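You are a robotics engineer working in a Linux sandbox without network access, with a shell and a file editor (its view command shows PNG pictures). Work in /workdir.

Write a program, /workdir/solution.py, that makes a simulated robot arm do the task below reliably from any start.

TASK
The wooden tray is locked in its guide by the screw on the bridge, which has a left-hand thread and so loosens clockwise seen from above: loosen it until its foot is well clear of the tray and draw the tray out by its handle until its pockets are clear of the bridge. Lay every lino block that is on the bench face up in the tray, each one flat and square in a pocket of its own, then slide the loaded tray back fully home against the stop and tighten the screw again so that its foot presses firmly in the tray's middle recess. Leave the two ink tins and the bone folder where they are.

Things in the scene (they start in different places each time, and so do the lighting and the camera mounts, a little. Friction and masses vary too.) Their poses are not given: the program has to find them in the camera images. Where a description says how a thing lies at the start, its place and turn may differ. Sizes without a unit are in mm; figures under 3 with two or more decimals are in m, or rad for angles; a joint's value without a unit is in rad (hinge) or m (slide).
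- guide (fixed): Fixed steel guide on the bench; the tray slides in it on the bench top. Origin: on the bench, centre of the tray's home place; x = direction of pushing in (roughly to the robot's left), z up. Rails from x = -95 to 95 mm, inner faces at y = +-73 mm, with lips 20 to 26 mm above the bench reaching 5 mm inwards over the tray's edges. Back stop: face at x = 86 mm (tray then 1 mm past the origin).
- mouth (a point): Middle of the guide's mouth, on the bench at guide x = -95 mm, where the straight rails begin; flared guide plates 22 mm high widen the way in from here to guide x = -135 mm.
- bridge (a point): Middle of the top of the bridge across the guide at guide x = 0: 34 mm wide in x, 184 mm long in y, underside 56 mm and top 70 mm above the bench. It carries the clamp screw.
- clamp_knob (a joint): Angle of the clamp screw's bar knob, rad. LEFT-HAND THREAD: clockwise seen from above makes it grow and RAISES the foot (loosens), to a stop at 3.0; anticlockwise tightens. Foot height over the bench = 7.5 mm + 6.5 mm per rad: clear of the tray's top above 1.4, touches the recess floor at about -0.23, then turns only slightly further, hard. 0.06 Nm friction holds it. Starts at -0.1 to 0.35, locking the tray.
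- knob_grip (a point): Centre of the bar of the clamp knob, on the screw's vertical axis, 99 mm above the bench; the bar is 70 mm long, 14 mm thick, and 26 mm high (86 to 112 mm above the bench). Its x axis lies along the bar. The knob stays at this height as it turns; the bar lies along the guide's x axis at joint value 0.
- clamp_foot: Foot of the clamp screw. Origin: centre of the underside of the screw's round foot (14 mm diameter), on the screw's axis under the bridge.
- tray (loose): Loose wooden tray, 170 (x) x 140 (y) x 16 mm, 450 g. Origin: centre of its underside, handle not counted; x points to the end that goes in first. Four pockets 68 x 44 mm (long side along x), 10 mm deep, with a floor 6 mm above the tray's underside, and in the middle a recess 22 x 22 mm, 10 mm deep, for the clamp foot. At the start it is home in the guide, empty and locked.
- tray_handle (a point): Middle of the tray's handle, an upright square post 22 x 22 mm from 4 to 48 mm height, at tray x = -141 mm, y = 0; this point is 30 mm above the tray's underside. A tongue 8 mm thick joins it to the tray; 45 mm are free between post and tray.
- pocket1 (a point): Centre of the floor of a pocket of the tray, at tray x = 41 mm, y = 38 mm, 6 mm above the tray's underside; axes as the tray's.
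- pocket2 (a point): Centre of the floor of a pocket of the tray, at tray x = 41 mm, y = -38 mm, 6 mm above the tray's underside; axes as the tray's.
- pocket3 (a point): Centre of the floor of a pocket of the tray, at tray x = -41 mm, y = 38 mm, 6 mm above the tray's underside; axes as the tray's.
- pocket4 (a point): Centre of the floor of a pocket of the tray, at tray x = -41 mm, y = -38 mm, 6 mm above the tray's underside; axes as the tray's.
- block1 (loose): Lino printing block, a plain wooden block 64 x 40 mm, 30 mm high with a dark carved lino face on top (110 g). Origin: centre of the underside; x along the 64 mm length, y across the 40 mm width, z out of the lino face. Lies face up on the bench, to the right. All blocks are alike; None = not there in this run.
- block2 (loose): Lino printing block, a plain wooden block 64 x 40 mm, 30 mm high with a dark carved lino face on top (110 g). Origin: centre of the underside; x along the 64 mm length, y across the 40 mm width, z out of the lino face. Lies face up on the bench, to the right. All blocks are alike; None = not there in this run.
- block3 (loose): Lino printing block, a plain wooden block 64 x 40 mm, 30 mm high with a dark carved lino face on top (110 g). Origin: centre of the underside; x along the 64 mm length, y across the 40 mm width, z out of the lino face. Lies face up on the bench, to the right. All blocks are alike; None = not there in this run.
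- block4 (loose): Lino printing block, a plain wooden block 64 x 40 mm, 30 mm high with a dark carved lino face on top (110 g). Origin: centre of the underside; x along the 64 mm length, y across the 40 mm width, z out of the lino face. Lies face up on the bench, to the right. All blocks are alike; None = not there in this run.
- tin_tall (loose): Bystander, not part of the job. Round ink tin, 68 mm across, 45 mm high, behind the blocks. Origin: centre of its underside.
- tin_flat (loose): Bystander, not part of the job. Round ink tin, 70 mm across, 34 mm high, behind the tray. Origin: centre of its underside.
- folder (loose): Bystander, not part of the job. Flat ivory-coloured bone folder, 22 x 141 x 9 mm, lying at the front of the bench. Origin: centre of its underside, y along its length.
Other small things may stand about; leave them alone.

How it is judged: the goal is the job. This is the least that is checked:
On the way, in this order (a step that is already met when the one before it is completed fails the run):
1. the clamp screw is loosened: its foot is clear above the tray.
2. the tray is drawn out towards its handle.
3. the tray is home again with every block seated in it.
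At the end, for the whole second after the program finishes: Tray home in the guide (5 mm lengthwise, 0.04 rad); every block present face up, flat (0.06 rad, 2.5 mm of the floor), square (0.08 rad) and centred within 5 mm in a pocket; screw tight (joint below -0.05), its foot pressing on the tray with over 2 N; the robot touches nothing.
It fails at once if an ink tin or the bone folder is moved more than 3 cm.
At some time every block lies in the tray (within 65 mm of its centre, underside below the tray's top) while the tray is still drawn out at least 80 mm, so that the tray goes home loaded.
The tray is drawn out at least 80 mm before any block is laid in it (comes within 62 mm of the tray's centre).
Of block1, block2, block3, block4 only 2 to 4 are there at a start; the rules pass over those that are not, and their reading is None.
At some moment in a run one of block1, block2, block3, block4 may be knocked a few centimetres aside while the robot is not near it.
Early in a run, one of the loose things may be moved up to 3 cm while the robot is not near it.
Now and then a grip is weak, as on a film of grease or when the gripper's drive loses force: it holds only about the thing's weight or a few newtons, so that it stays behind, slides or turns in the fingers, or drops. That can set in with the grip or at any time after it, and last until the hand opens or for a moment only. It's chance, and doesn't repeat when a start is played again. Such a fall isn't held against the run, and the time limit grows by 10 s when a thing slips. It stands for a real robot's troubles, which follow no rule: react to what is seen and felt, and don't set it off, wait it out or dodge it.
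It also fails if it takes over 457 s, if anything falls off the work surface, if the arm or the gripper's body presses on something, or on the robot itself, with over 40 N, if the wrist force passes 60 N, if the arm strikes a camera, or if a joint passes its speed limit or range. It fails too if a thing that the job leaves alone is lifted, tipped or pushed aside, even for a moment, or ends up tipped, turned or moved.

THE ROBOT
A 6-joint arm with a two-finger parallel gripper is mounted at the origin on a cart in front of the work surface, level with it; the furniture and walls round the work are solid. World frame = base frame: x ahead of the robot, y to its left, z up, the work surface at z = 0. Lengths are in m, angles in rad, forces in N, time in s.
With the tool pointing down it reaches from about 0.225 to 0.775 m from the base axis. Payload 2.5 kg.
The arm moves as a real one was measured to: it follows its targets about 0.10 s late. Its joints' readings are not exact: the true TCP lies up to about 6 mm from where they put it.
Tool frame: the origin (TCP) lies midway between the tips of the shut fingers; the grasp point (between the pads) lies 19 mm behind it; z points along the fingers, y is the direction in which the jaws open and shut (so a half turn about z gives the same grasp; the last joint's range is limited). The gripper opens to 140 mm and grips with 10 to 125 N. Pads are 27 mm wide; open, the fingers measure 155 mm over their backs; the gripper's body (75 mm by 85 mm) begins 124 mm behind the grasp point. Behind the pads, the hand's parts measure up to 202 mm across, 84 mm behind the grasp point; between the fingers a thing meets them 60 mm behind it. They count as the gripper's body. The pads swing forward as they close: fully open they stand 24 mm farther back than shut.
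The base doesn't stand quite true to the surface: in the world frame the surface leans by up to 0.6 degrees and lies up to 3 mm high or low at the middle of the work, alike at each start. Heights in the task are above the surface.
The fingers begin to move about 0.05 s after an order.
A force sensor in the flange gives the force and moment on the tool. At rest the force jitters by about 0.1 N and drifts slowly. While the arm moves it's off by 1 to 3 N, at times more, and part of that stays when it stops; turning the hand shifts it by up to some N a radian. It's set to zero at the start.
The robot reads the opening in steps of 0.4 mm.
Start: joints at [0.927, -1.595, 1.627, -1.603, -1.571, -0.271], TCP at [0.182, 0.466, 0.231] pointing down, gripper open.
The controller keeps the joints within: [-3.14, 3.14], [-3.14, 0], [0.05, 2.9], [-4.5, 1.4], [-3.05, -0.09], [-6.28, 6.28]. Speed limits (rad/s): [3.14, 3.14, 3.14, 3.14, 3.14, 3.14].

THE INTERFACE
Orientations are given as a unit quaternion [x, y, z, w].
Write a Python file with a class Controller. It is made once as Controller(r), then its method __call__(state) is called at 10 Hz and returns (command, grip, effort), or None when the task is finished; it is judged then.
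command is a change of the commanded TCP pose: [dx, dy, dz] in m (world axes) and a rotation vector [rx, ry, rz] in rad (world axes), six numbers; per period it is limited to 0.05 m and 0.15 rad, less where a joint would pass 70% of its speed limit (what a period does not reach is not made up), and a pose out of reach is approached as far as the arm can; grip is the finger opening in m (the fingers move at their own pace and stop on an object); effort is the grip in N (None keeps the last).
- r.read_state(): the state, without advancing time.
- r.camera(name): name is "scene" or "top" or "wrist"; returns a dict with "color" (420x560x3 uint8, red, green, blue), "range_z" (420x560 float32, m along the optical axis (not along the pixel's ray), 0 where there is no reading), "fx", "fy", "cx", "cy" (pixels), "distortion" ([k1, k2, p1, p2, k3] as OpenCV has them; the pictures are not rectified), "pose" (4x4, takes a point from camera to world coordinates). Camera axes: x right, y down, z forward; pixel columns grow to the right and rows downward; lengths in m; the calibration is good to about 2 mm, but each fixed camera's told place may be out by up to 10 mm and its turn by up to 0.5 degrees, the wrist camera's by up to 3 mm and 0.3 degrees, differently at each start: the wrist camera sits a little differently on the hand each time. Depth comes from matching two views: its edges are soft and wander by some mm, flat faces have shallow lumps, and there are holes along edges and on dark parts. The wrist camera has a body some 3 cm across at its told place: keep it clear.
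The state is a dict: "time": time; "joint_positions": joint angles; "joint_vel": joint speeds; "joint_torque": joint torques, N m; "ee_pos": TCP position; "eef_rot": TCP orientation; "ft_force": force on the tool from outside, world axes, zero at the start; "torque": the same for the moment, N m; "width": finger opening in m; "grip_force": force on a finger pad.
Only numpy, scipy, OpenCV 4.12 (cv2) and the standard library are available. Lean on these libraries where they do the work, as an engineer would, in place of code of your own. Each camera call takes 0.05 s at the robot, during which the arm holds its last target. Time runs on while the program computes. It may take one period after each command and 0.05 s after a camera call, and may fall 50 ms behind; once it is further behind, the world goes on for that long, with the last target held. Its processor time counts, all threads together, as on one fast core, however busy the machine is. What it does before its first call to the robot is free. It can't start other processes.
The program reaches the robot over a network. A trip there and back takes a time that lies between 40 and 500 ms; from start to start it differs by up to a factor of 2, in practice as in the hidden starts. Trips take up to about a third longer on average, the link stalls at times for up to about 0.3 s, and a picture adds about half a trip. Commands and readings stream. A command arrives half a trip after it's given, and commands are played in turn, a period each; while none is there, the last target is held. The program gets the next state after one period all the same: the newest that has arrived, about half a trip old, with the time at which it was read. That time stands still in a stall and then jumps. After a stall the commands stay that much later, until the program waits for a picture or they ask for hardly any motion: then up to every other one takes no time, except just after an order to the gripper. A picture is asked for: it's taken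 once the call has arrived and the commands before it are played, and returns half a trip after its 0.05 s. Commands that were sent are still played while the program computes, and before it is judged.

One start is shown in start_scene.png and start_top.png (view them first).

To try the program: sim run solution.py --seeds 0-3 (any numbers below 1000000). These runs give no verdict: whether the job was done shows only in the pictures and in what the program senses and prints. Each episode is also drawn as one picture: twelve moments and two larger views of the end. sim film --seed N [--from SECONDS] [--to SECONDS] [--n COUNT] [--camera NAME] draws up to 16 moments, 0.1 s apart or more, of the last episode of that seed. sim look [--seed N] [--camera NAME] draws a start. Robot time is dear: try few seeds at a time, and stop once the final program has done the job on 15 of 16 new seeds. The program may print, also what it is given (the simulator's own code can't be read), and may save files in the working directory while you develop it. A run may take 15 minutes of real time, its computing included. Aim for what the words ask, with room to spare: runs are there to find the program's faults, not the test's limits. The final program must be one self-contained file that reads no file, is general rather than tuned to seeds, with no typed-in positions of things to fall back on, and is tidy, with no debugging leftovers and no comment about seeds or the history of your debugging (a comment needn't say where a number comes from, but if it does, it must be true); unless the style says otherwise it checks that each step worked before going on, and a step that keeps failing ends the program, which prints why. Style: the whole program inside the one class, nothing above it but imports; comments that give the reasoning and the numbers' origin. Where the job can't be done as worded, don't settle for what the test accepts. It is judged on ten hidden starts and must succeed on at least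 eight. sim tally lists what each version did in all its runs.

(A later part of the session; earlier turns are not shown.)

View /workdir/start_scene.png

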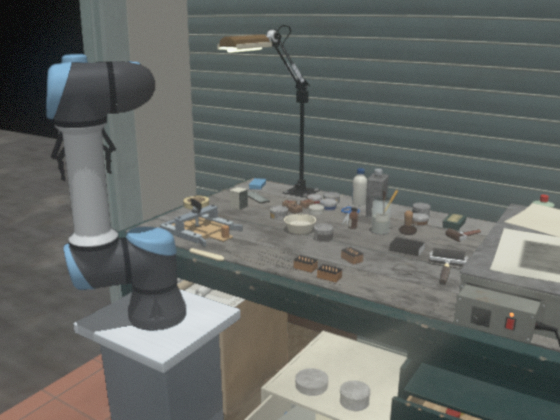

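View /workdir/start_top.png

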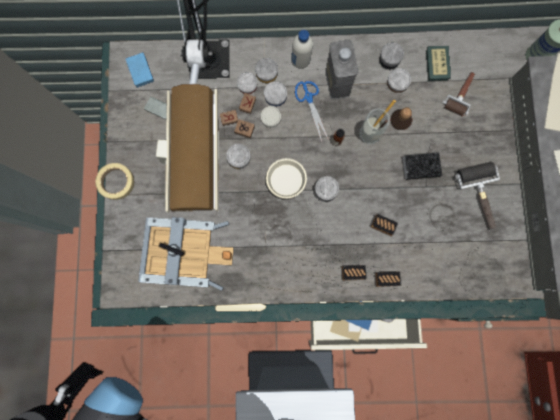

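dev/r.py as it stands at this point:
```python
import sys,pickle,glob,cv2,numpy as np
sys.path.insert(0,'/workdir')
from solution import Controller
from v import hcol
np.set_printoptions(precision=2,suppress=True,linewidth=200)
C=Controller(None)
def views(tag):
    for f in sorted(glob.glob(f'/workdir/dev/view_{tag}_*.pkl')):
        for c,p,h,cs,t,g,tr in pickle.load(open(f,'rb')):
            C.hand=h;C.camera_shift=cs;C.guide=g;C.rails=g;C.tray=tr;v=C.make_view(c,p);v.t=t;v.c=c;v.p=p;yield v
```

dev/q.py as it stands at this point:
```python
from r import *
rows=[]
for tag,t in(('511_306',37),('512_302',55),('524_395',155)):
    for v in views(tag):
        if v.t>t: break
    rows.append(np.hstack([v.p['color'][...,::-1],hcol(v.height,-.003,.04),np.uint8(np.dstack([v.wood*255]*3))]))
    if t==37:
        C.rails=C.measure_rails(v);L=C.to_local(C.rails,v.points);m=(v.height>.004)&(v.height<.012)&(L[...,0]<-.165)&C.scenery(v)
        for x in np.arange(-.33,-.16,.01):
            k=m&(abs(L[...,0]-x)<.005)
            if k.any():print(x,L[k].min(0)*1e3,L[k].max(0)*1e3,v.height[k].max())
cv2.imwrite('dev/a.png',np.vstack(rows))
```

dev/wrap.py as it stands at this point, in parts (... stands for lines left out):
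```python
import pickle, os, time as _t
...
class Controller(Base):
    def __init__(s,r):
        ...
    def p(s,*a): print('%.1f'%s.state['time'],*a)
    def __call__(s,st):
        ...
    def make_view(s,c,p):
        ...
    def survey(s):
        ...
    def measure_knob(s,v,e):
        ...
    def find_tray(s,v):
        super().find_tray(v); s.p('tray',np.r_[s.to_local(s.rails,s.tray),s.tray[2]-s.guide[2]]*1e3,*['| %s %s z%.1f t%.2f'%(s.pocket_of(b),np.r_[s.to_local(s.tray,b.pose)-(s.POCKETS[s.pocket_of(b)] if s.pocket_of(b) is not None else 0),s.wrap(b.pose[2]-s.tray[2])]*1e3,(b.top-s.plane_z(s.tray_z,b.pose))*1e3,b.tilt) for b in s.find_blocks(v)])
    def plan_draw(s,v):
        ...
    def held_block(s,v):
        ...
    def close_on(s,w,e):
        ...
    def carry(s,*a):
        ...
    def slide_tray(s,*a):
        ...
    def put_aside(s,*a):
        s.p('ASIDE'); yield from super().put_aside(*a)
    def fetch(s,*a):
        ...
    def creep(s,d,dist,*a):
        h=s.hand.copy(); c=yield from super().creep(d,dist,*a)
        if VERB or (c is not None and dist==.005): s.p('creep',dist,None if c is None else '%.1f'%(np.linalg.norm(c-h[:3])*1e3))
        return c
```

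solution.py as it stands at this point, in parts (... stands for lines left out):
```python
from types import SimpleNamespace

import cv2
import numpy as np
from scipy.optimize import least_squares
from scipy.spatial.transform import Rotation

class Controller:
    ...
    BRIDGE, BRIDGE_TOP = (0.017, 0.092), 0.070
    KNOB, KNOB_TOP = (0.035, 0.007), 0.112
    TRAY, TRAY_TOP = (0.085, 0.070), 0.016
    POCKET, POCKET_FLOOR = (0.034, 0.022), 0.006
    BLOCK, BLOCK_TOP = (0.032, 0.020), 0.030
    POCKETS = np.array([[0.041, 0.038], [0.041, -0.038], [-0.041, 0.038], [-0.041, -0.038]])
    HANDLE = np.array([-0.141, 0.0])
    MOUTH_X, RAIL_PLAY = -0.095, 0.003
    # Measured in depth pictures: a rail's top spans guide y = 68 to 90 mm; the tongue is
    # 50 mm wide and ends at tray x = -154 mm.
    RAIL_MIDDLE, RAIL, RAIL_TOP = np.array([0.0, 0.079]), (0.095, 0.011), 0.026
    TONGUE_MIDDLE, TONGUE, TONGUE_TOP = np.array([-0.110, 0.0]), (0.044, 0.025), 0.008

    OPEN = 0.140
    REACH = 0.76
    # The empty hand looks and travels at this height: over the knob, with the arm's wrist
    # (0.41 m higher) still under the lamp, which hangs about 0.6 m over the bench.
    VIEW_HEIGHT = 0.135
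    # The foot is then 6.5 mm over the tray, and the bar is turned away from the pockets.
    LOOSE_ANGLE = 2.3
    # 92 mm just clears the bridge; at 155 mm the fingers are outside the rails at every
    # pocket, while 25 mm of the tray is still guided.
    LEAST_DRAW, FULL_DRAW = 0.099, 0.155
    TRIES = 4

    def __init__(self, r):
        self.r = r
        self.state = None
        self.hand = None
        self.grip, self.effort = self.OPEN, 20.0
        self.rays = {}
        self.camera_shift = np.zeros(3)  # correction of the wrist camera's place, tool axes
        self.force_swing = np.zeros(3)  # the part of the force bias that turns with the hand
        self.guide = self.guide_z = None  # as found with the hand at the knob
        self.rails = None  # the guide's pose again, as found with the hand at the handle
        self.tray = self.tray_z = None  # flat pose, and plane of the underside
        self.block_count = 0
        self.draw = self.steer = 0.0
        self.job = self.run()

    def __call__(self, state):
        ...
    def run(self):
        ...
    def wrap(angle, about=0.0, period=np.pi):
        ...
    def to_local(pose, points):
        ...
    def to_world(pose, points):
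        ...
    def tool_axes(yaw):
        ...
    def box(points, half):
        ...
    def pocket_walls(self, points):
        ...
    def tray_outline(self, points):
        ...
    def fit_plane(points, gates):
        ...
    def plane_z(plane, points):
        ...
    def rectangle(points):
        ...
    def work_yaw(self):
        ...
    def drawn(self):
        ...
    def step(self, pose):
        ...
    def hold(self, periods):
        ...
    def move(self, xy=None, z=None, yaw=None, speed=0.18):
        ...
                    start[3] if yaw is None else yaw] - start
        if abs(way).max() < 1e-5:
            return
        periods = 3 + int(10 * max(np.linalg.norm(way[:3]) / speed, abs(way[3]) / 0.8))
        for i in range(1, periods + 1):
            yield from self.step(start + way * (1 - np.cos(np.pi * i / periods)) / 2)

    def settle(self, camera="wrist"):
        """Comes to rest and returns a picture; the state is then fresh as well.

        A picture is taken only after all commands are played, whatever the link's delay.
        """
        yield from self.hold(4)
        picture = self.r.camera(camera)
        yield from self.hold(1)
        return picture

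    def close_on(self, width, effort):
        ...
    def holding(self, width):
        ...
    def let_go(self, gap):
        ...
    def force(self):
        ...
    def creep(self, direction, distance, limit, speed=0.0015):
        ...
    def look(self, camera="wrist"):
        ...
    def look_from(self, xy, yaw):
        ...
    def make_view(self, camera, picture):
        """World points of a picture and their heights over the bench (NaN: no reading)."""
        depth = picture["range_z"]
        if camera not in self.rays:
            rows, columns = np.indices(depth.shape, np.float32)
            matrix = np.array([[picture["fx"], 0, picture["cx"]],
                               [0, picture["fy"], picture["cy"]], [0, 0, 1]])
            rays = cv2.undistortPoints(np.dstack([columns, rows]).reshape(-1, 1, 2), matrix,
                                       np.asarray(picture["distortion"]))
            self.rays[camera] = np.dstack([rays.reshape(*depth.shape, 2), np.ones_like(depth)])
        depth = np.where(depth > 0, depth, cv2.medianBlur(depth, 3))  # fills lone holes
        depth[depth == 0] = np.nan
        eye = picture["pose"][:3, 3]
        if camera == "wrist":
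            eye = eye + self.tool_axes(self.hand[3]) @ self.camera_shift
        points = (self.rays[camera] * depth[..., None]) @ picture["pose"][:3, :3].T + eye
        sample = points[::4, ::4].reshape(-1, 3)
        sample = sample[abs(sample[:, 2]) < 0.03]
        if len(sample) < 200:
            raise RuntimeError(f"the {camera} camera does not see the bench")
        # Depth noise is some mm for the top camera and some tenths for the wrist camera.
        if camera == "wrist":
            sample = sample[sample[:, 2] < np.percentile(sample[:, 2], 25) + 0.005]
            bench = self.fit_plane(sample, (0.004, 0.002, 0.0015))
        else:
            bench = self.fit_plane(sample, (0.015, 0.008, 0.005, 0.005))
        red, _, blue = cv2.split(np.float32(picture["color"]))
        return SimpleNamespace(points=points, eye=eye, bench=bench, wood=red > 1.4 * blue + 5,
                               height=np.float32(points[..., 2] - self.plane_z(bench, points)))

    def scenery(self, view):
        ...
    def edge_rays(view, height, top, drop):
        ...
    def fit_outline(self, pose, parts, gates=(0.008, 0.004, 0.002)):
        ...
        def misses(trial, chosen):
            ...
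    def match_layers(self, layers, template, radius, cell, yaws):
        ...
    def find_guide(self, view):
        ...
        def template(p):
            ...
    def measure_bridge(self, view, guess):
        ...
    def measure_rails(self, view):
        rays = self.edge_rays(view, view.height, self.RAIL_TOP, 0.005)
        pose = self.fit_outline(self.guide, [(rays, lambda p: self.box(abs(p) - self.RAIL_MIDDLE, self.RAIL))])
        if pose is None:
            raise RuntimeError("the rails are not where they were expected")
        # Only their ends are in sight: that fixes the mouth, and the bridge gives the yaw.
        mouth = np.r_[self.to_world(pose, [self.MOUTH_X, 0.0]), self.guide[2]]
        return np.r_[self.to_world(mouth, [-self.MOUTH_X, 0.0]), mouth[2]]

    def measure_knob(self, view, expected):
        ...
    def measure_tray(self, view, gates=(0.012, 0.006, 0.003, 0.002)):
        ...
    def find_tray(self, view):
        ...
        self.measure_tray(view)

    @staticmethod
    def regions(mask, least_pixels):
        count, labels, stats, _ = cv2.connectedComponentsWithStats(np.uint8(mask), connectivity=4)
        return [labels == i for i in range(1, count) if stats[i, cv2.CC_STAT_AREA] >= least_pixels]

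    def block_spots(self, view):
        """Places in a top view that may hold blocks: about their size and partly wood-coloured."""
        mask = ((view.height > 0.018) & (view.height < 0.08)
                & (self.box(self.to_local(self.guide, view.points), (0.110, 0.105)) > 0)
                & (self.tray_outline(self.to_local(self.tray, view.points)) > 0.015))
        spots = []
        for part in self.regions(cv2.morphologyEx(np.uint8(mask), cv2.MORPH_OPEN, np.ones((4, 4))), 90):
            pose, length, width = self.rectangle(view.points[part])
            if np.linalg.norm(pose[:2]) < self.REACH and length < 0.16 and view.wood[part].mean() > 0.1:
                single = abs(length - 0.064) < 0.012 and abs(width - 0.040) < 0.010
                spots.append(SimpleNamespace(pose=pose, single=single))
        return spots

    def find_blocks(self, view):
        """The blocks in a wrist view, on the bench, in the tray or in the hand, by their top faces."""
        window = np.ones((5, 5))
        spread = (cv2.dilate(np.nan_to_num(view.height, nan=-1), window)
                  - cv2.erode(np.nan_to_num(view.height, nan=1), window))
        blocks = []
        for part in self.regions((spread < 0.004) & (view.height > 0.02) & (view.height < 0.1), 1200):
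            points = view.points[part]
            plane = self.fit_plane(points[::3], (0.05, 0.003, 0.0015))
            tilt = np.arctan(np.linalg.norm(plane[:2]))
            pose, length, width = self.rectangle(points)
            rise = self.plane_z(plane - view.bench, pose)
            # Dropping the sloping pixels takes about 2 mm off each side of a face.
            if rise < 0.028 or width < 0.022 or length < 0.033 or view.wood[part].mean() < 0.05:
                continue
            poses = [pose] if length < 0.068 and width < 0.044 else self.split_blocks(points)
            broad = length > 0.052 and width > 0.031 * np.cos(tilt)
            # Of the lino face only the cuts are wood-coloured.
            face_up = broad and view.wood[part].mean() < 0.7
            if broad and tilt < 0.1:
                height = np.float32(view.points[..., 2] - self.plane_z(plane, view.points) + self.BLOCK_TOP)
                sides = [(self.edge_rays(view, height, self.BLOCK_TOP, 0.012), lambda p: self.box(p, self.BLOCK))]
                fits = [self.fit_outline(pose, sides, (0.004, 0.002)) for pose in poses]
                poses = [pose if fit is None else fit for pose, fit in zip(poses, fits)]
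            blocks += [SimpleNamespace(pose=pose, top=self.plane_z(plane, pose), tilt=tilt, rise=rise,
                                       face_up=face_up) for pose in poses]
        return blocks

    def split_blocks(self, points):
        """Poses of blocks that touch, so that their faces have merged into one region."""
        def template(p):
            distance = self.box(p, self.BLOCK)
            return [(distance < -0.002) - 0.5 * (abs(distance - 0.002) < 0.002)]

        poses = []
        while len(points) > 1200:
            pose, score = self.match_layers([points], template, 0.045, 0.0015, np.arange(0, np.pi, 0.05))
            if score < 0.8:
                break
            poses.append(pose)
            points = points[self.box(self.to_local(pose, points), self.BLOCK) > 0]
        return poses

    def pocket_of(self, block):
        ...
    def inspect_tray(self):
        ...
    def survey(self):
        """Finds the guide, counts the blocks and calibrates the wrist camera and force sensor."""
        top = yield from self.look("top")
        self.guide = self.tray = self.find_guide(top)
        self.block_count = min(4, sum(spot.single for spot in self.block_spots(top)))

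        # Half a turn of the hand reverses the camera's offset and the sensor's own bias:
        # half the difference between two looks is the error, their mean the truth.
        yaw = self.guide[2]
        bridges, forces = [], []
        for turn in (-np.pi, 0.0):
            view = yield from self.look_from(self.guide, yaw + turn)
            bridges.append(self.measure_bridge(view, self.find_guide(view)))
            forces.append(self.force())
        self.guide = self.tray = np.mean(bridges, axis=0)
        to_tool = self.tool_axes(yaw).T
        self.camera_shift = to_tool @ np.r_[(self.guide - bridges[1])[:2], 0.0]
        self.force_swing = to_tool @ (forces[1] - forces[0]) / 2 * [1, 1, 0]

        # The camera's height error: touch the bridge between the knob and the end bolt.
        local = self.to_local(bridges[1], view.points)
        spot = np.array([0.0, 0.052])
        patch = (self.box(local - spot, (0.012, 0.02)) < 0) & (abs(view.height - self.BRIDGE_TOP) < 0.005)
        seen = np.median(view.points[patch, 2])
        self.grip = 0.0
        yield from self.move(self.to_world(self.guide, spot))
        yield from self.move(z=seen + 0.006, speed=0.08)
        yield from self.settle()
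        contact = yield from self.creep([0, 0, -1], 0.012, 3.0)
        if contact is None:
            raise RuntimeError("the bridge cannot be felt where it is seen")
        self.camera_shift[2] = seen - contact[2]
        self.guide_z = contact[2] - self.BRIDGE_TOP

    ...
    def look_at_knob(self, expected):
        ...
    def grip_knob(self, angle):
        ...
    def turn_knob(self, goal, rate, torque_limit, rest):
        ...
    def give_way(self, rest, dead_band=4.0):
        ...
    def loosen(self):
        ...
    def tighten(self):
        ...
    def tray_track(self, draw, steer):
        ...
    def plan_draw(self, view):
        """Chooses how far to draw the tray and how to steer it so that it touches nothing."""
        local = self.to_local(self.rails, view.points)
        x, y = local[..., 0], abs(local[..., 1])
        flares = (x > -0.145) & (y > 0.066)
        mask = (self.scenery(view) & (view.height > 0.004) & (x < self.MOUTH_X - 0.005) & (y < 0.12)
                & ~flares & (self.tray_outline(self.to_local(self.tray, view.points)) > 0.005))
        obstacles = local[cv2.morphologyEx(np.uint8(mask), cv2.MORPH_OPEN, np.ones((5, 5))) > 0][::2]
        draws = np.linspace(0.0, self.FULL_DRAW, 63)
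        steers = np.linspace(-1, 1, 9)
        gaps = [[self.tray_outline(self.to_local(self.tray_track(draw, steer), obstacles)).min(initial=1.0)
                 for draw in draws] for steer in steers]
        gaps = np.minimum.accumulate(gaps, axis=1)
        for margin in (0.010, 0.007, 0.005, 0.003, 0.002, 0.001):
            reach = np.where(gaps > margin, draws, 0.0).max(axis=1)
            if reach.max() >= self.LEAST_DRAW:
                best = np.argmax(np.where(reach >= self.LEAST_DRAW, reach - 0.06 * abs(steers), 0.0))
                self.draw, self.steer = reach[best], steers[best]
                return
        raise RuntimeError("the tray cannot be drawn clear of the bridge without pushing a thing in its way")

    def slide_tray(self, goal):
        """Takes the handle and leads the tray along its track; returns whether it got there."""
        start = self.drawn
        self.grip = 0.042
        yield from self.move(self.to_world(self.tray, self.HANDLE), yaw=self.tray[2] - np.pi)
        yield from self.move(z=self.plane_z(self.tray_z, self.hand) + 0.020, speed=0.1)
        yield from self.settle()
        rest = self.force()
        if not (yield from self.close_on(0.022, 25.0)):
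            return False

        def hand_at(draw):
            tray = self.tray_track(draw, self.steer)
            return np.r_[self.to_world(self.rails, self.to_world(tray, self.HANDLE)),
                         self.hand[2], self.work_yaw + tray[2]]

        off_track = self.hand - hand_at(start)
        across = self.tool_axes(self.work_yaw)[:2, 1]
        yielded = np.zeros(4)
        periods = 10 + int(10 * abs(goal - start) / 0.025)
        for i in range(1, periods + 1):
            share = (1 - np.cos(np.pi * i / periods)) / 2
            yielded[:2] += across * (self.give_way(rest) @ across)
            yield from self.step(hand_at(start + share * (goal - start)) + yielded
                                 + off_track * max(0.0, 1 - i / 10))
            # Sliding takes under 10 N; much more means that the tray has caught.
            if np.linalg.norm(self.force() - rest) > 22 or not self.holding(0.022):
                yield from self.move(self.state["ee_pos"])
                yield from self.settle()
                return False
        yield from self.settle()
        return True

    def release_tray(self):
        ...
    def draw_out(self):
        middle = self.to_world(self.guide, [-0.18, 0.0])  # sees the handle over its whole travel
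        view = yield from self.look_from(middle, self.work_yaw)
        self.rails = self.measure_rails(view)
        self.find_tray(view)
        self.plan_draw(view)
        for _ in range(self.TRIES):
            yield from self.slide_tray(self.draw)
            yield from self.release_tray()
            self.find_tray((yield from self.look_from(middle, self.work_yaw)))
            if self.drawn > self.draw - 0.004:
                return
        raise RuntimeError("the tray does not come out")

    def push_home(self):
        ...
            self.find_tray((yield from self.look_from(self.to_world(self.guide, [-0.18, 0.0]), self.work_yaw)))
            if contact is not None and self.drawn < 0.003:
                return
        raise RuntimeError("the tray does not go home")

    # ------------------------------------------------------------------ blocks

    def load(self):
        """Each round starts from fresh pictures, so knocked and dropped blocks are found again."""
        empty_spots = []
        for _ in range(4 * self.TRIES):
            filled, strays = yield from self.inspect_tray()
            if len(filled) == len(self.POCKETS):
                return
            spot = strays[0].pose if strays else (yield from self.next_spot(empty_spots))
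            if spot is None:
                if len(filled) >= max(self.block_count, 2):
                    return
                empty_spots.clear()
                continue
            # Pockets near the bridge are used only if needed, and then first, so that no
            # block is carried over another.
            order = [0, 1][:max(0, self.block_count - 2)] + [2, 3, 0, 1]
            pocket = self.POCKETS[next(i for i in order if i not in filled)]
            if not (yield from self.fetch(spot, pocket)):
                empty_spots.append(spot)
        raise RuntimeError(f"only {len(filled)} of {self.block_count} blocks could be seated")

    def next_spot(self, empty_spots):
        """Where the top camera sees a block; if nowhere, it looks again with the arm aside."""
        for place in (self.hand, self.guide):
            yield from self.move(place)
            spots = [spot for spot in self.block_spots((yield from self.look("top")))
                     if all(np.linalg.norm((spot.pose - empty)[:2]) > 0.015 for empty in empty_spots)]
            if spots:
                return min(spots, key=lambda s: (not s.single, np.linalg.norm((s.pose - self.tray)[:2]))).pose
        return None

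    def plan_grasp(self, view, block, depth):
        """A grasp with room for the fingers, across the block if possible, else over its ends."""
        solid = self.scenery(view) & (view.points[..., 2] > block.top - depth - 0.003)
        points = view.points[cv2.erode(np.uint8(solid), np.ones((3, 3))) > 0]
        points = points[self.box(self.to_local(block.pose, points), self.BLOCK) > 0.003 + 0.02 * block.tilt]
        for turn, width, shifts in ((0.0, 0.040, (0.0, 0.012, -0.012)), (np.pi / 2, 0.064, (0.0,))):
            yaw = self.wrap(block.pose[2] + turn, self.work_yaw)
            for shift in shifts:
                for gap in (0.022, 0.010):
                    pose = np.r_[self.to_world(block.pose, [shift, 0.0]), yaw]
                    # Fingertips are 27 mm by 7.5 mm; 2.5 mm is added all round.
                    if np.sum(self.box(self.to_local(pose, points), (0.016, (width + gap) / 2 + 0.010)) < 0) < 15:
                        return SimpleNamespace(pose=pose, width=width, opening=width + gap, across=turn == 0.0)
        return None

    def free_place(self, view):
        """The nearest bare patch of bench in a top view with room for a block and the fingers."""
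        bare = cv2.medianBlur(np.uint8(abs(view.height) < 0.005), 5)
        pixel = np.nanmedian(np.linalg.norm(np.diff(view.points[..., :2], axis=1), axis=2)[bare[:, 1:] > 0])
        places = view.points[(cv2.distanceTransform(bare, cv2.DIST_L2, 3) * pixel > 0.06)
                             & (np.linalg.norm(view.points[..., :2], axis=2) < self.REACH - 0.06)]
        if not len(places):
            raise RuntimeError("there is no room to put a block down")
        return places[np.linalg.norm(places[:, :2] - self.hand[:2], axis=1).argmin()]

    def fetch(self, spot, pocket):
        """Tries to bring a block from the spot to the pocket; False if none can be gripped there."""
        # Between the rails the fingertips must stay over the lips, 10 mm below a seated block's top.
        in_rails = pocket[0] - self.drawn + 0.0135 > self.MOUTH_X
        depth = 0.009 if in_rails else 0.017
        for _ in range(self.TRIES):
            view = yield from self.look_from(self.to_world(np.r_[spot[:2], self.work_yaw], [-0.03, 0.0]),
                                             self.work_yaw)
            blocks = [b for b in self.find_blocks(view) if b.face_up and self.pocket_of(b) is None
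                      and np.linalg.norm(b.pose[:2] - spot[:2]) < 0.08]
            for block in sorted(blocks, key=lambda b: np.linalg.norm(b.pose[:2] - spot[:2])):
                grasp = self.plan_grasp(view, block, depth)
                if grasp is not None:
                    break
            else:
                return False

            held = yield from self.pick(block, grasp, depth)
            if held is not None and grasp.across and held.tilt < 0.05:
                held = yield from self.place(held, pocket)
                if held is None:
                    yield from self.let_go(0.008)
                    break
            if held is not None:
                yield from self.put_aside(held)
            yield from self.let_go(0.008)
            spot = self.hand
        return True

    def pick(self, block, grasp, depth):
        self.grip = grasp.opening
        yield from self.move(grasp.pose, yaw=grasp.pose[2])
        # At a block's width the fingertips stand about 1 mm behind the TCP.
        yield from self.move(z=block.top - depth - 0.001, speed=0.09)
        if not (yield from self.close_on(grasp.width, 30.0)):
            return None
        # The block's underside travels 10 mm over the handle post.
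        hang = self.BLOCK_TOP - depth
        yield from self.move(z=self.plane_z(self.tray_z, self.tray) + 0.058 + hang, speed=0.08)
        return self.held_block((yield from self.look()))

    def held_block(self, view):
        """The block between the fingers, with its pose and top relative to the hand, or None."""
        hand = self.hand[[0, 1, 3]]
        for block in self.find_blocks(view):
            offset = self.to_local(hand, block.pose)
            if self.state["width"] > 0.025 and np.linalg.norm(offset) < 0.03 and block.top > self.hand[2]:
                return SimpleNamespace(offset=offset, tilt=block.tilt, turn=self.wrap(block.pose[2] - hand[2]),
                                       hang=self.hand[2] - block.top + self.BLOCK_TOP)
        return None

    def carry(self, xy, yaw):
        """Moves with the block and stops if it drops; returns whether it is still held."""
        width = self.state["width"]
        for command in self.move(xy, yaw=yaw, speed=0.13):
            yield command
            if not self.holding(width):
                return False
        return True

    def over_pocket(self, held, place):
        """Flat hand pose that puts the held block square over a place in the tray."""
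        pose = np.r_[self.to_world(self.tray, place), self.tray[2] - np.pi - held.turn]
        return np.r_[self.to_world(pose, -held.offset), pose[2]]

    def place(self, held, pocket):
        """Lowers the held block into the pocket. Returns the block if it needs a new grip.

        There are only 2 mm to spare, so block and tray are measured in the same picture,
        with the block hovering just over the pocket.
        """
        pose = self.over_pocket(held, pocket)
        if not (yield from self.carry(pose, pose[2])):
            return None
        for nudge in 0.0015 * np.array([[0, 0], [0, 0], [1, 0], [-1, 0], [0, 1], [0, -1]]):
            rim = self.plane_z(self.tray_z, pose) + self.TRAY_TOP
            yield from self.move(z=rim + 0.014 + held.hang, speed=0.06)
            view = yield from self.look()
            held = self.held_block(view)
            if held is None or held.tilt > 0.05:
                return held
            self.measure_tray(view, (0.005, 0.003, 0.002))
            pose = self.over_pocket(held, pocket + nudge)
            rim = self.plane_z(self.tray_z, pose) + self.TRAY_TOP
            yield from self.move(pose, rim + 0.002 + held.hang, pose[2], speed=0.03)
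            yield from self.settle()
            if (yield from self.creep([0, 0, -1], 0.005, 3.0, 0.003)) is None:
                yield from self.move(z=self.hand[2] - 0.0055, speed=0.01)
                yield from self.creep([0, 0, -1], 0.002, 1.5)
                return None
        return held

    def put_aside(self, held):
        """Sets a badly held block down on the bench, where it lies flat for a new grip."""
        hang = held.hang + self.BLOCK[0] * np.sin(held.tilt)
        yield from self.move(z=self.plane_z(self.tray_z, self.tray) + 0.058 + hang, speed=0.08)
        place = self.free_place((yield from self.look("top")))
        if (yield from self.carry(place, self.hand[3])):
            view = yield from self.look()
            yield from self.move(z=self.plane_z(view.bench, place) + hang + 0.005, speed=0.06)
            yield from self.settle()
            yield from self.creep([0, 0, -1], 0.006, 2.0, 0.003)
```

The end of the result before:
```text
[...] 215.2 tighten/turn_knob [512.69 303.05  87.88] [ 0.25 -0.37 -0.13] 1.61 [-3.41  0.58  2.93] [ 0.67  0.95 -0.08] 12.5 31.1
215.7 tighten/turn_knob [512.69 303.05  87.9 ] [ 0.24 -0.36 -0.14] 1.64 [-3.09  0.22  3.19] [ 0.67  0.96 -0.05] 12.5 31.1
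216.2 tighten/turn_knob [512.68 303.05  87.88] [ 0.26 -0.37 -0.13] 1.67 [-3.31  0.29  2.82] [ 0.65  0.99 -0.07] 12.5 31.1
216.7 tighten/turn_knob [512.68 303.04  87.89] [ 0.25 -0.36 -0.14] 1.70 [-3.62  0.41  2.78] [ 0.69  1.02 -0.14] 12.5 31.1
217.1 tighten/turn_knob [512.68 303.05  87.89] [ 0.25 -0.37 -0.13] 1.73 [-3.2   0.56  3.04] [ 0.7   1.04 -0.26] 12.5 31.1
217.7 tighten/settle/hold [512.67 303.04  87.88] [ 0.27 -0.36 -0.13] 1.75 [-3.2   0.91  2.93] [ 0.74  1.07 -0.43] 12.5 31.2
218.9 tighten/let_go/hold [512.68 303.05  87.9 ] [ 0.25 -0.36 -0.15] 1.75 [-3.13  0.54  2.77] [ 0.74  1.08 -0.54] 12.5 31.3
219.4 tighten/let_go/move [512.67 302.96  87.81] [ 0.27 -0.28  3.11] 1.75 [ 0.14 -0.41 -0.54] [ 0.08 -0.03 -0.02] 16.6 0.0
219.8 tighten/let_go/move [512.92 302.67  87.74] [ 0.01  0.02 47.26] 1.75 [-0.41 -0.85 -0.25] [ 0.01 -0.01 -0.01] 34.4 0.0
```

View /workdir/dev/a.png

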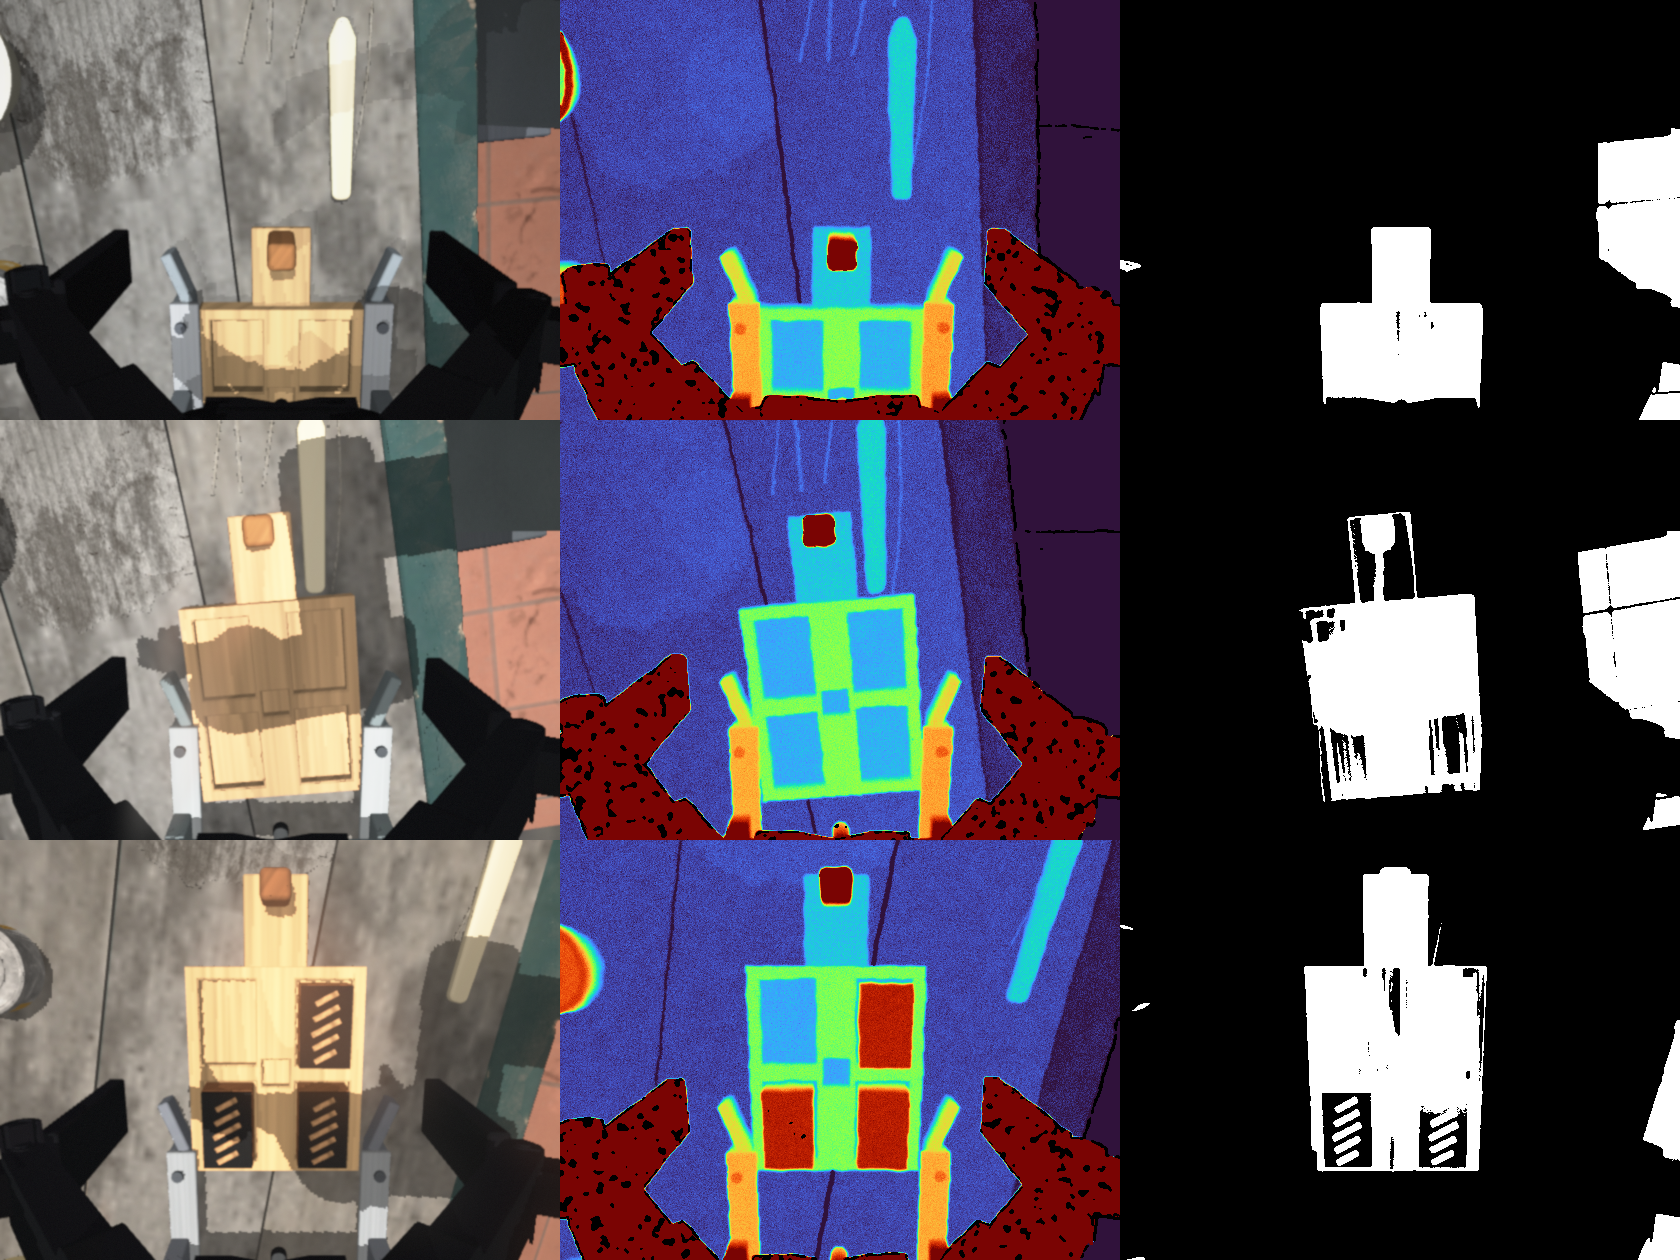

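```bash
cd /workdir; python3 - <<'E'
s=open('solution.py').read()
def rep(a,b,n=1):
    global s
    assert s.count(a)==n,(a,s.count(a)); s=s.replace(a,b)
def between(a,b,new):
    global s
    i=s.index(a);j=s.index(b,i) if b else len(s);s=s[:i]+new+s[j:]
rep("""    # 92 mm just clears the bridge; at 155 mm""","""    # At 92 mm the pockets just clear the bridge; at 155 mm""")
rep("""the fingers are outside the rails at every
    # pocket, while""","""the fingers are outside the
    # rails at every pocket, while""")
rep("LEAST_DRAW, FULL_DRAW = 0.099, 0.155","""LEAST_DRAW, FULL_DRAW = 0.092, 0.155
    # A carried block's underside passes 10 mm over the handle post.
    CARRY_HEIGHT = 0.058
    # Well past the 0.93 rad at which a block tips from a broad face onto a narrow one.
    TIP_ANGLE = 1.12""")
rep("        self.hand = None\n","        self.hand = None  # commanded pose\n")
rep('''    def settle(self''','''    def lean(self, angle):
        """Swings the hand about the jaws' axis; a positive angle turns the camera's side up."""
        axis = self.tool_axes(self.hand[3])[:, 1]
        for share in np.diff(-np.cos(np.linspace(0, np.pi, 30)) / 2):
            yield np.r_[0.0, 0.0, 0.0, axis * angle * share], self.grip, self.effort

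    def settle(self''')
rep("""        return SimpleNamespace(points=points, eye=eye, bench=bench, wood=red > 1.4 * blue + 5,
""","""        # The cuts in the lino are narrow and much lighter than their ground, in sun or shade.
        ground = cv2.morphologyEx(red, cv2.MORPH_OPEN, np.ones((15, 15) if camera == "wrist" else (9, 9)))
        return SimpleNamespace(points=points, eye=eye, bench=bench,
                               warmth=red / (blue + 4), cuts=red > 1.5 * ground + 5,
""")
rep("self.RAIL_TOP, 0.005)","self.RAIL_TOP, 0.002)  # stays over the flared plates")
between("    def block_spots(","    def split_blocks(",'''    def block_spots(self, view):
        """Places in a top view that may hold blocks; `plain` marks one that clearly is a block."""
        mask = ((view.height > 0.018) & (view.height < 0.08)
                & (self.box(self.to_local(self.guide, view.points), (0.110, 0.105)) > 0)
                & (self.tray_outline(self.to_local(self.tray, view.points)) > 0.015))
        spots = []
        for part in self.regions(cv2.morphologyEx(np.uint8(mask), cv2.MORPH_OPEN, np.ones((4, 4))), 90):
            pose, length, width = self.rectangle(view.points[part])
            plain = abs(length - 0.064) < 0.012 and abs(width - 0.040) < 0.010 and view.cuts[part].mean() > 0.04
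            wooden = length < 0.16 and np.percentile(view.warmth[part], 90) > 1.4
            if np.linalg.norm(pose[:2]) < self.REACH and (plain or wooden):
                spots.append(SimpleNamespace(pose=pose, plain=plain))
        return spots

    def find_blocks(self, view):
        """The blocks in a wrist view, on the bench, in the tray or in the hand, by their top faces."""
        window = np.ones((5, 5))
        spread = (cv2.dilate(np.nan_to_num(view.height, nan=-1), window)
                  - cv2.erode(np.nan_to_num(view.height, nan=1), window))
        blocks = []
        for part in self.regions((spread < 0.004) & (view.height > 0.02) & (view.height < 0.13), 1200):
            points = view.points[part]
            plane = self.fit_plane(points[::3], (0.05, 0.003, 0.0015))
            tilt = np.arctan(np.linalg.norm(plane[:2]))
            # Dropping the sloping pixels takes about 2 mm off each side of a face.
            pose, length, width = self.rectangle(points)
            single = length < 0.068 + 0.01 * tilt and width < 0.044 + 0.01 * tilt
            long, broad = length > 0.052 * np.cos(tilt), width > 0.031 * np.cos(tilt)
            face_up = view.cuts[part].mean() > 0.08 and long and broad
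            tumbled = (single and width > 0.020 and length > 0.030 and np.median(view.warmth[part]) > 1.5
                       and (view.cuts[part].mean() < 0.08 or tilt > 0.3))
            if self.plane_z(plane - view.bench, pose) < 0.027 or not (face_up or tumbled):
                continue
            poses = [pose] if single else self.split_blocks(points)
            if face_up and tilt < 0.1:
                height = np.float32(view.points[..., 2] - self.plane_z(plane, view.points) + self.BLOCK_TOP)
                sides = [(self.edge_rays(view, height, self.BLOCK_TOP, 0.012), lambda p: self.box(p, self.BLOCK))]
                fits = [self.fit_outline(pose, sides, (0.004, 0.002)) for pose in poses]
                poses = [pose if fit is None else fit for pose, fit in zip(poses, fits)]
            # Length, width and height as the block now lies.
            size = (0.040, 0.030, 0.064) if not long else (0.064, 0.040, 0.030) if broad else (0.064, 0.030, 0.040)
            blocks += [SimpleNamespace(pose=pose, top=self.plane_z(plane, pose), slope=plane[:2], tilt=tilt,
                                       size=size, face_up=face_up) for pose in poses]
        return blocks

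''')
rep("sum(spot.single","sum(spot.plain")
between("        draws = np.linspace(0.0","    def slide_tray(",'''        draws = np.linspace(0.0, self.FULL_DRAW, 156)
        steers = np.linspace(-1, 1, 9)
        gaps = np.array([[self.tray_outline(self.to_local(self.tray_track(draw, steer), obstacles)).min(initial=0.01)
                          for draw in draws] for steer in steers])
        # Room counts most, up to 10 mm: past things on the way, and from the pockets to the
        # bridge. Next come room at the end, a long draw and little steering.
        room = np.minimum(np.minimum.accumulate(gaps, axis=1), draws - self.LEAST_DRAW)
        merit = 100 * room + 3 * gaps + draws - 0.06 * abs(steers)[:, None]
        best = np.unravel_index(merit.argmax(), merit.shape)
        if room[best] < 0.0008:
            raise RuntimeError("the tray cannot be drawn clear of the bridge without pushing a thing in its way")
        self.steer, self.draw = steers[best[0]], draws[best[1]]

''')
rep("if self.drawn > self.draw - 0.004:","if self.drawn > max(self.draw - 0.004, self.LEAST_DRAW):")
between("    def load(",None,'''    def load(self):
        """Each round starts from fresh pictures, so knocked and dropped blocks are found again."""
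        passed_over = []  # places where no block could be gripped
        searches = 0
        for _ in range(4 * self.TRIES):
            filled, strays = yield from self.inspect_tray()
            if len(filled) == len(self.POCKETS):
                return
            missing = len(filled) < max(self.block_count, 2)
            spot = yield from self.next_spot(strays, passed_over, missing)
            if spot is None:
                if not missing:
                    return
                searches += 1
                if searches == self.TRIES:
                    break
                passed_over.clear()
                continue
            # Pockets near the bridge are used only if needed, and then first, so that the
            # way to them leads over empty pockets.
            order = [0, 1][:max(0, self.block_count - 2)] + [2, 3, 0, 1]
            pocket = self.POCKETS[next(i for i in order if i not in filled)]
            if not (yield from self.fetch(spot, pocket)):
                passed_over.append(spot)
        raise RuntimeError(f"only {len(filled)} of {self.block_count} blocks could be seated")

    def next_spot(self, strays, passed_over, missing):
        """Where to go for a block: about the tray first, then where the top camera sees one."""
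        def untried(things):
            return [thing for thing in things
                    if all(np.linalg.norm(thing.pose[:2] - spot[:2]) > 0.02 for spot in passed_over)]

        if untried(strays):
            return max(untried(strays), key=lambda block: block.top).pose
        for place in (self.hand, self.guide):  # at the guide the arm hides least of the bench
            yield from self.move(place)
            spots = untried(self.block_spots((yield from self.look("top"))))
            spots.sort(key=lambda spot: (not spot.plain, np.linalg.norm(spot.pose[:2] - self.tray[:2])))
            if spots and (spots[0].plain or missing):
                return spots[0].pose
        return None

    def fetch(self, spot, pocket):
        """Tries to bring a block from the spot to the pocket; False if none can be gripped there."""
        # Between the rails the fingertips must stay over the lips, 10 mm below a seated block's top.
        in_rails = pocket[0] - self.drawn + 0.0135 > self.MOUTH_X
        for _ in range(self.TRIES):
            view = yield from self.look_from(self.to_world(np.r_[spot[:2], self.work_yaw], [-0.03, 0.0]),
                                             self.work_yaw)
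            blocks = [b for b in self.find_blocks(view)
                      if self.pocket_of(b) is None and np.linalg.norm(b.pose[:2] - spot[:2]) < 0.08]
            for block in sorted(blocks, key=lambda b: np.linalg.norm(b.pose[:2] - spot[:2])):
                shallow = in_rails and block.face_up and block.tilt < 0.1
                grasp = self.plan_grasp(view, block, (0.009,) if shallow else (0.017, 0.009))
                if grasp is not None:
                    break
            else:
                return False

            turn_over = not block.face_up and block.tilt < 0.3 and not grasp.across
            if turn_over:
                grasp.pose[2] = yield from self.lino_side(block, grasp.pose[2])
            held = yield from self.pick(block, grasp)
            if (held is not None and block.face_up and grasp.across and held.tilt < 0.05
                    and (grasp.depth < 0.010 or not in_rails)):
                held = yield from self.place(held, pocket)
                if held is None:
                    yield from self.let_go(0.008)
                    break
            if held is None:
                yield from self.let_go(0.008)
            else:
                yield from self.put_aside(held, block, self.TIP_ANGLE if turn_over else 0.0)
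            spot = self.hand
        return True

    def plan_grasp(self, view, block, depths):
        """A grasp with room for the fingers: across the block to place it, over its ends to turn it."""
        points = view.points[cv2.erode(np.uint8(self.scenery(view) & (view.height > 0.005)), np.ones((3, 3))) > 0]
        middle = block.pose + np.r_[0.01 * block.slope * np.cos(block.tilt), 0.0]  # 10 mm inside the face
        half = np.array(block.size) / 2
        points = points[self.box(self.to_local(middle, points), half) > 0.003 + 0.02 * block.tilt]
        ways = [(True, 0.0), (True, 0.012), (True, -0.012), (False, 0.0)]
        for (across, shift), depth, gap in product(ways if block.face_up else ways[::-1], depths, (0.022, 0.010)):
            width = block.size[1] if across else block.size[0]
            yaw = self.wrap(block.pose[2] + (0.0 if across else np.pi / 2), self.work_yaw)
            pose = np.r_[self.to_world(middle, [shift, 0.0]), yaw]
            # Fingertips are 27 mm by 7.5 mm, with 2.5 mm added all round; higher up they thicken.
            over_tip = points[:, 2] - (block.top - depth)
            span = (width + gap) / 2 + 0.010 + 0.6 * np.maximum(over_tip - 0.018, 0.0)
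            if np.sum((over_tip > -0.003) & (self.box(self.to_local(pose, points), (0.016, span)) < 0)) < 15:
                return SimpleNamespace(pose=pose, width=width, gap=gap, depth=depth, across=across)
        return None

    def lino_side(self, block, yaw):
        """Of the two hand yaws for a tumbled block, the one with the camera on its greyer side."""
        yaws = [self.wrap(yaw + turn, 0.0, 2 * np.pi) for turn in (0.0, np.pi)]
        if block.size[2] == self.BLOCK_TOP:  # face down: either way will do
            return max(yaws)
        warmths = []
        for yaw in yaws:
            pose = np.r_[block.pose[:2], yaw]
            view = yield from self.look_from(self.to_world(pose, [0.06, 0.0]), yaw)
            local = self.to_local(pose, view.points) - [block.size[1] / 2, 0.0]
            side = ((self.box(local, (0.008, block.size[0] / 2 - 0.003)) < 0)
                    & (abs(view.points[..., 2] - block.top + 0.016) < 0.011))
            warmths.append(np.percentile(view.warmth[side], 30) if side.any() else np.inf)
        return yaws[np.argmin(warmths)]

    def pick(self, block, grasp):
        """Grips and lifts the block; returns how it is held, or None if it stayed behind."""
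        self.grip = grasp.width + grasp.gap
        yield from self.move(grasp.pose, yaw=grasp.pose[2])
        # The fingertips stand 1 mm behind the TCP when 40 mm apart, and 4 mm when 64 mm apart.
        setback = np.interp(grasp.width, (0.040, 0.064), (0.001, 0.004))
        yield from self.move(z=block.top - grasp.depth - setback, speed=0.09)
        yield from self.close_on(grasp.width, 30.0)
        if self.state["width"] < 0.025:
            return None
        yield from self.lift(block.size[2] - grasp.depth + self.BLOCK[0] * np.sin(block.tilt))
        return self.held_block((yield from self.look()))

    def lift(self, hang):
        yield from self.move(z=self.plane_z(self.tray_z, self.tray) + self.CARRY_HEIGHT + hang, speed=0.08)

    def held_block(self, view):
        """The block's place in the hand and how far it hangs below the TCP; None if the hand is empty."""
        if self.state["width"] < 0.025:
            return None
        hand = self.hand[[0, 1, 3]]
        for block in self.find_blocks(view):
            offset = self.to_local(hand, block.pose)
            if np.linalg.norm(offset) < 0.03 and block.top > self.hand[2]:
                return SimpleNamespace(offset=offset, tilt=block.tilt, turn=self.wrap(block.pose[2] - hand[2]),
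                                       hang=self.hand[2] - block.top + block.size[2])
        # Felt but not recognised: it must hang badly askew.
        return SimpleNamespace(offset=np.zeros(2), tilt=np.pi / 4, turn=0.0, hang=self.BLOCK_TOP)

    def carry(self, xy, yaw):
        """Moves with the block and stops if it drops; returns whether it is still held."""
        for command in self.move(xy, yaw=yaw, speed=0.13):
            yield command
            if self.state["width"] < 0.025:
                return False
        return True

    def over_pocket(self, held, place):
        """Flat hand pose that puts the held block square over a place in the tray."""
        pose = np.r_[self.to_world(self.tray, place), self.tray[2] - np.pi - held.turn]
        return np.r_[self.to_world(pose, -held.offset), pose[2]]

    def place(self, held, pocket):
        """Lowers the held block into the pocket. Returns the block if it needs a new grip.

        There are only 2 mm to spare, so block and tray are measured in the same picture,
        with the block hovering just over the pocket.
        """
        pose = self.over_pocket(held, pocket - [0.002, 0.0])  # shy of the bridge until measured
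        if not (yield from self.carry(pose, pose[2])):
            return None
        for nudge in 0.0015 * np.array([[0, 0], [0, 0], [-1, 0], [1, 0], [0, 1], [0, -1]]):
            rim = self.plane_z(self.tray_z, pose) + self.TRAY_TOP
            yield from self.move(z=rim + 0.016 + held.hang, speed=0.06)
            view = yield from self.look()
            held = self.held_block(view)
            if held is None or held.tilt > 0.05:
                return held
            self.measure_tray(view, (0.005, 0.003, 0.002))
            pose = self.over_pocket(held, pocket + nudge)
            rim = self.plane_z(self.tray_z, pose) + self.TRAY_TOP
            yield from self.move(pose, rim + 0.002 + held.hang, pose[2], speed=0.03)
            yield from self.settle()
            # Meeting nothing until 2 mm below the rim means that it is in; the floor is 8 mm on.
            if (yield from self.creep([0, 0, -1], 0.004, 3.0, 0.0025)) is None:
                yield from self.move(z=self.hand[2] - 0.007, speed=0.01)
                yield from self.creep([0, 0, -1], 0.0015, 1.5)
                return None
        return held

    def free_place(self, view):
        """The nearest bare patch beyond the handle with room for a block and the hand."""
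        bare = cv2.medianBlur(np.uint8(abs(view.height) < 0.005), 5)
        pixel = np.nanmedian(np.linalg.norm(np.diff(view.points[..., :2], axis=1), axis=2)[bare[:, 1:] > 0])
        room = cv2.distanceTransform(bare, cv2.DIST_L2, 3) * pixel
        handy = ((np.linalg.norm(view.points[..., :2], axis=2) < self.REACH - 0.1)
                 & (self.to_local(self.tray, view.points)[..., 0] < self.HANDLE[0]))
        for radius in (0.075, 0.06, 0.05):
            places = view.points[handy & (room > radius)]
            if len(places):
                return places[np.linalg.norm(places[:, :2] - self.hand[:2], axis=1).argmin()]
        raise RuntimeError("there is no room to put a block down")

    def put_aside(self, held, block, lean):
        """Sets the block down on the bench for a new grip; a lean tips it onto its next face."""
        hang = held.hang + self.BLOCK[0] * np.sin(held.tilt)
        yield from self.lift(hang)
        # Over the tray's handle end the arm does not hide the free bench from the top camera.
        if not (yield from self.carry(self.bare_spot, self.hand[3])):
            yield from self.let_go(0.008)
            return
''')
between("    def put_aside(",None,'''    def put_aside(self, held, block, lean):
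        """Sets the block down on the bench for a new grip; a lean tips it onto its next face."""
        hang = held.hang + self.BLOCK[0] * np.sin(held.tilt)
        yield from self.lift(hang)
        place = self.free_place((yield from self.look("top")))
        # Leaning across the arm's plane, away from the guide, keeps the wrist clear of everything.
        yaw = np.arctan2(place[1], place[0]) + np.pi / 2 if lean else self.hand[3]
        if not ((yield from self.carry(place, self.hand[3])) and (yield from self.carry(place, yaw))):
            yield from self.let_go(0.008)
            return
        bench = self.plane_z((yield from self.look()).bench, place)
        if lean:
            yield from self.lean(lean)
            hang = hang * np.cos(lean) + (block.size[1] / 2 - held.offset[0]) * np.sin(lean)
        yield from self.move(z=bench + hang + 0.006, speed=0.06)
        yield from self.settle()
        yield from self.creep([0, 0, -1], hang, 2.5, 0.002)
        yield from self.let_go(0.016)
        if lean:
            yield from self.lean(-lean)
''')
between("    def free_place(","    def put_aside(",'''    def free_place(self, view):
        """The nearest bare patch beyond the handle with room for a block and the hand.

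        What the arm hides now is taken from the top view made before the block was fetched.
        """
        height = np.where(view.height < 0.1, view.height, self.overview.height)
        bare = cv2.medianBlur(np.uint8(abs(height) < 0.005), 7)
        points = self.overview.points
        pixel = np.nanmedian(np.linalg.norm(np.diff(points[..., :2], axis=1), axis=2)[bare[:, 1:] > 0])
        room = cv2.distanceTransform(bare, cv2.DIST_L2, 3) * pixel
        handy = ((np.linalg.norm(points[..., :2], axis=2) < self.REACH - 0.1) & (self.overview.height < 0.1)
                 & (self.to_local(self.tray, points)[..., 0] < self.HANDLE[0]))
        for radius in (0.075, 0.06, 0.05):
            places = points[handy & (room > radius)]
            if len(places):
                return places[np.linalg.norm(places[:, :2] - self.hand[:2], axis=1).argmin()]
        raise RuntimeError("there is no room to put a block down")

''')
rep('''        if untried(strays):
            return max(untried(strays), key=lambda block: block.top).pose
        for place''','''        for place''')
rep('''            spots = untried(self.block_spots((yield from self.look("top"))))
''','''            self.overview = yield from self.look("top")
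            if untried(strays):
                return max(untried(strays), key=lambda block: block.top).pose
            spots = untried(self.block_spots(self.overview))
''')
rep("        self.block_count = 0\n","        self.overview = None  # top view with the arm away from the blocks\n        self.block_count = 0\n")
rep("from types","from itertools import product\nfrom types")
rep("REACH = 0.76","REACH = 0.775")
open('solution.py','w').write(s)
s=open('dev/wrap.py').read()
rep("dist==.005","dist==.004");rep("s.p('ASIDE')","s.p('ASIDE',a[1].size,a[1].face_up,'tilt %.2f'%a[1].tilt,a[2])")
rep("'| %s %s z%.1f t%.2f'%(s.pocket_of(b),","'| %s %s z%.1f t%.2f'%(s.pocket_of(b) if b.face_up else 'TUMBLED',")
open('dev/wrap.py','w').write(s)
E
cat > dev/q.py <<'E'
from r import *
for tag in('511_306','512_302','524_395','572_315'):
    cs=[];n=0
    for v in views(tag):
        if v.c=='top':
            if v.t<5:
                m=(v.height>.018)&(v.height<.08)
                for part in C.regions(cv2.morphologyEx(np.uint8(m), cv2.MORPH_OPEN, np.ones((4, 4))), 90):
                    p,l,w=C.rectangle(v.points[part])
                    if np.linalg.norm(p[:2])<.8 and l<.16:print('  top',p,np.r_[l*1e3,w*1e3,v.cuts[part].mean(),np.percentile(v.warmth[part],90)])
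            continue
        if abs(C.to_local(C.guide,C.hand)[0]+.18)<.0005 and C.hand[2]>.13: print('rails',C.to_local(C.guide,C.measure_rails(v))*1e3)
        for b in C.find_blocks(v):
            m=(C.box(C.to_local(b.pose,v.points),(.03,.018))<0)&(abs(v.points[...,2]-b.top)<.004)
            cs.append(v.cuts[m].mean())
            if not b.face_up: print('tumbled',v.t,b)
    if cs:print(tag,len(cs),min(cs),max(cs))
E
python3 dev/q.py
```

```text
  top [ 0.77 -0.11  1.68] [69.69 62.71  0.    0.97]
  top [ 0.77 -0.01  1.3 ] [86.03 30.79  0.06  1.1 ]
  top [0.74 0.18 3.12] [59.27 46.14  0.    1.01]
  top [ 0.6  -0.23  1.36] [70.93 38.45  0.43  1.55]
  top [0.56 0.27 1.54] [137.26  82.42   0.02   1.5 ]
  top [ 0.55 -0.35  1.13] [74.97 40.06  0.41  1.56]
rails [0.2  1.16]
  top [ 0.79 -0.1   1.9 ] [76.63 59.84  0.    1.03]
  top [0.77 0.   1.19] [110.75  58.53   0.09   1.16]
  top [ 0.6  -0.18  0.83] [65.66 41.51  0.42  1.59]
  top [ 0.52 -0.29  1.38] [73.24 37.39  0.43  1.59]
  top [ 0.43 -0.14  1.93] [63.63 41.56  0.47  1.58]
  top [0.07 0.   1.54] [101.    24.03   0.     0.91]
rails [1.95 2.69]
rails [1.96 2.72]
rails [2.05 2.63]
512_302 31 0.21519322392800425 0.32303456714591616
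  top [ 0.75 -0.11  2.46] [68.24 67.31  0.    1.08]
  top [0.75 0.02 1.81] [120.76  76.39   0.1    1.22]
  top [ 0.63 -0.16  1.55] [64.45 39.68  0.44  1.79]
  top [ 0.6  -0.36  1.31] [73.31 39.74  0.45  1.78]
  top [ 0.39 -0.39  2.19] [68.89 49.81  0.46  1.78]
  top [ 0.39 -0.24  1.87] [67.67 43.8   0.45  1.8 ]
  top [0.05 0.   1.52] [111.46  35.7    0.02   0.97]
rails [1.88 3.42]
rails [1.76 3.64]
524_395 94 0.22943495400788436 0.32977721995607157
  top [0.77 0.12 0.04] [62.33 61.68  0.    1.07]
  top [ 0.77 -0.01  1.53] [113.09  59.5    0.01   1.22]
  top [ 0.73 -0.12  0.  ] [70.48 68.98  0.    1.07]
  top [ 0.64 -0.24  2.34] [67.73 39.9   0.48  1.72]
  top [0.6  0.3  0.16] [37.87 35.73  0.03  1.65]
  top [0.55 0.16 1.53] [25.85 24.7   0.    2.21]
  top [ 0.55 -0.33  1.04] [72.65 38.36  0.45  1.72]
  top [0.06 0.02 1.86] [74.48 21.92  0.    0.94]
  top [ 0.05 -0.04  0.98] [43.14 18.16  0.    0.94]
rails [1.91 3.04]
rails [1.98 2.9 ]
rails [1.85 2.93]
572_315 13 0.256717420510524 0.327639221045439
```

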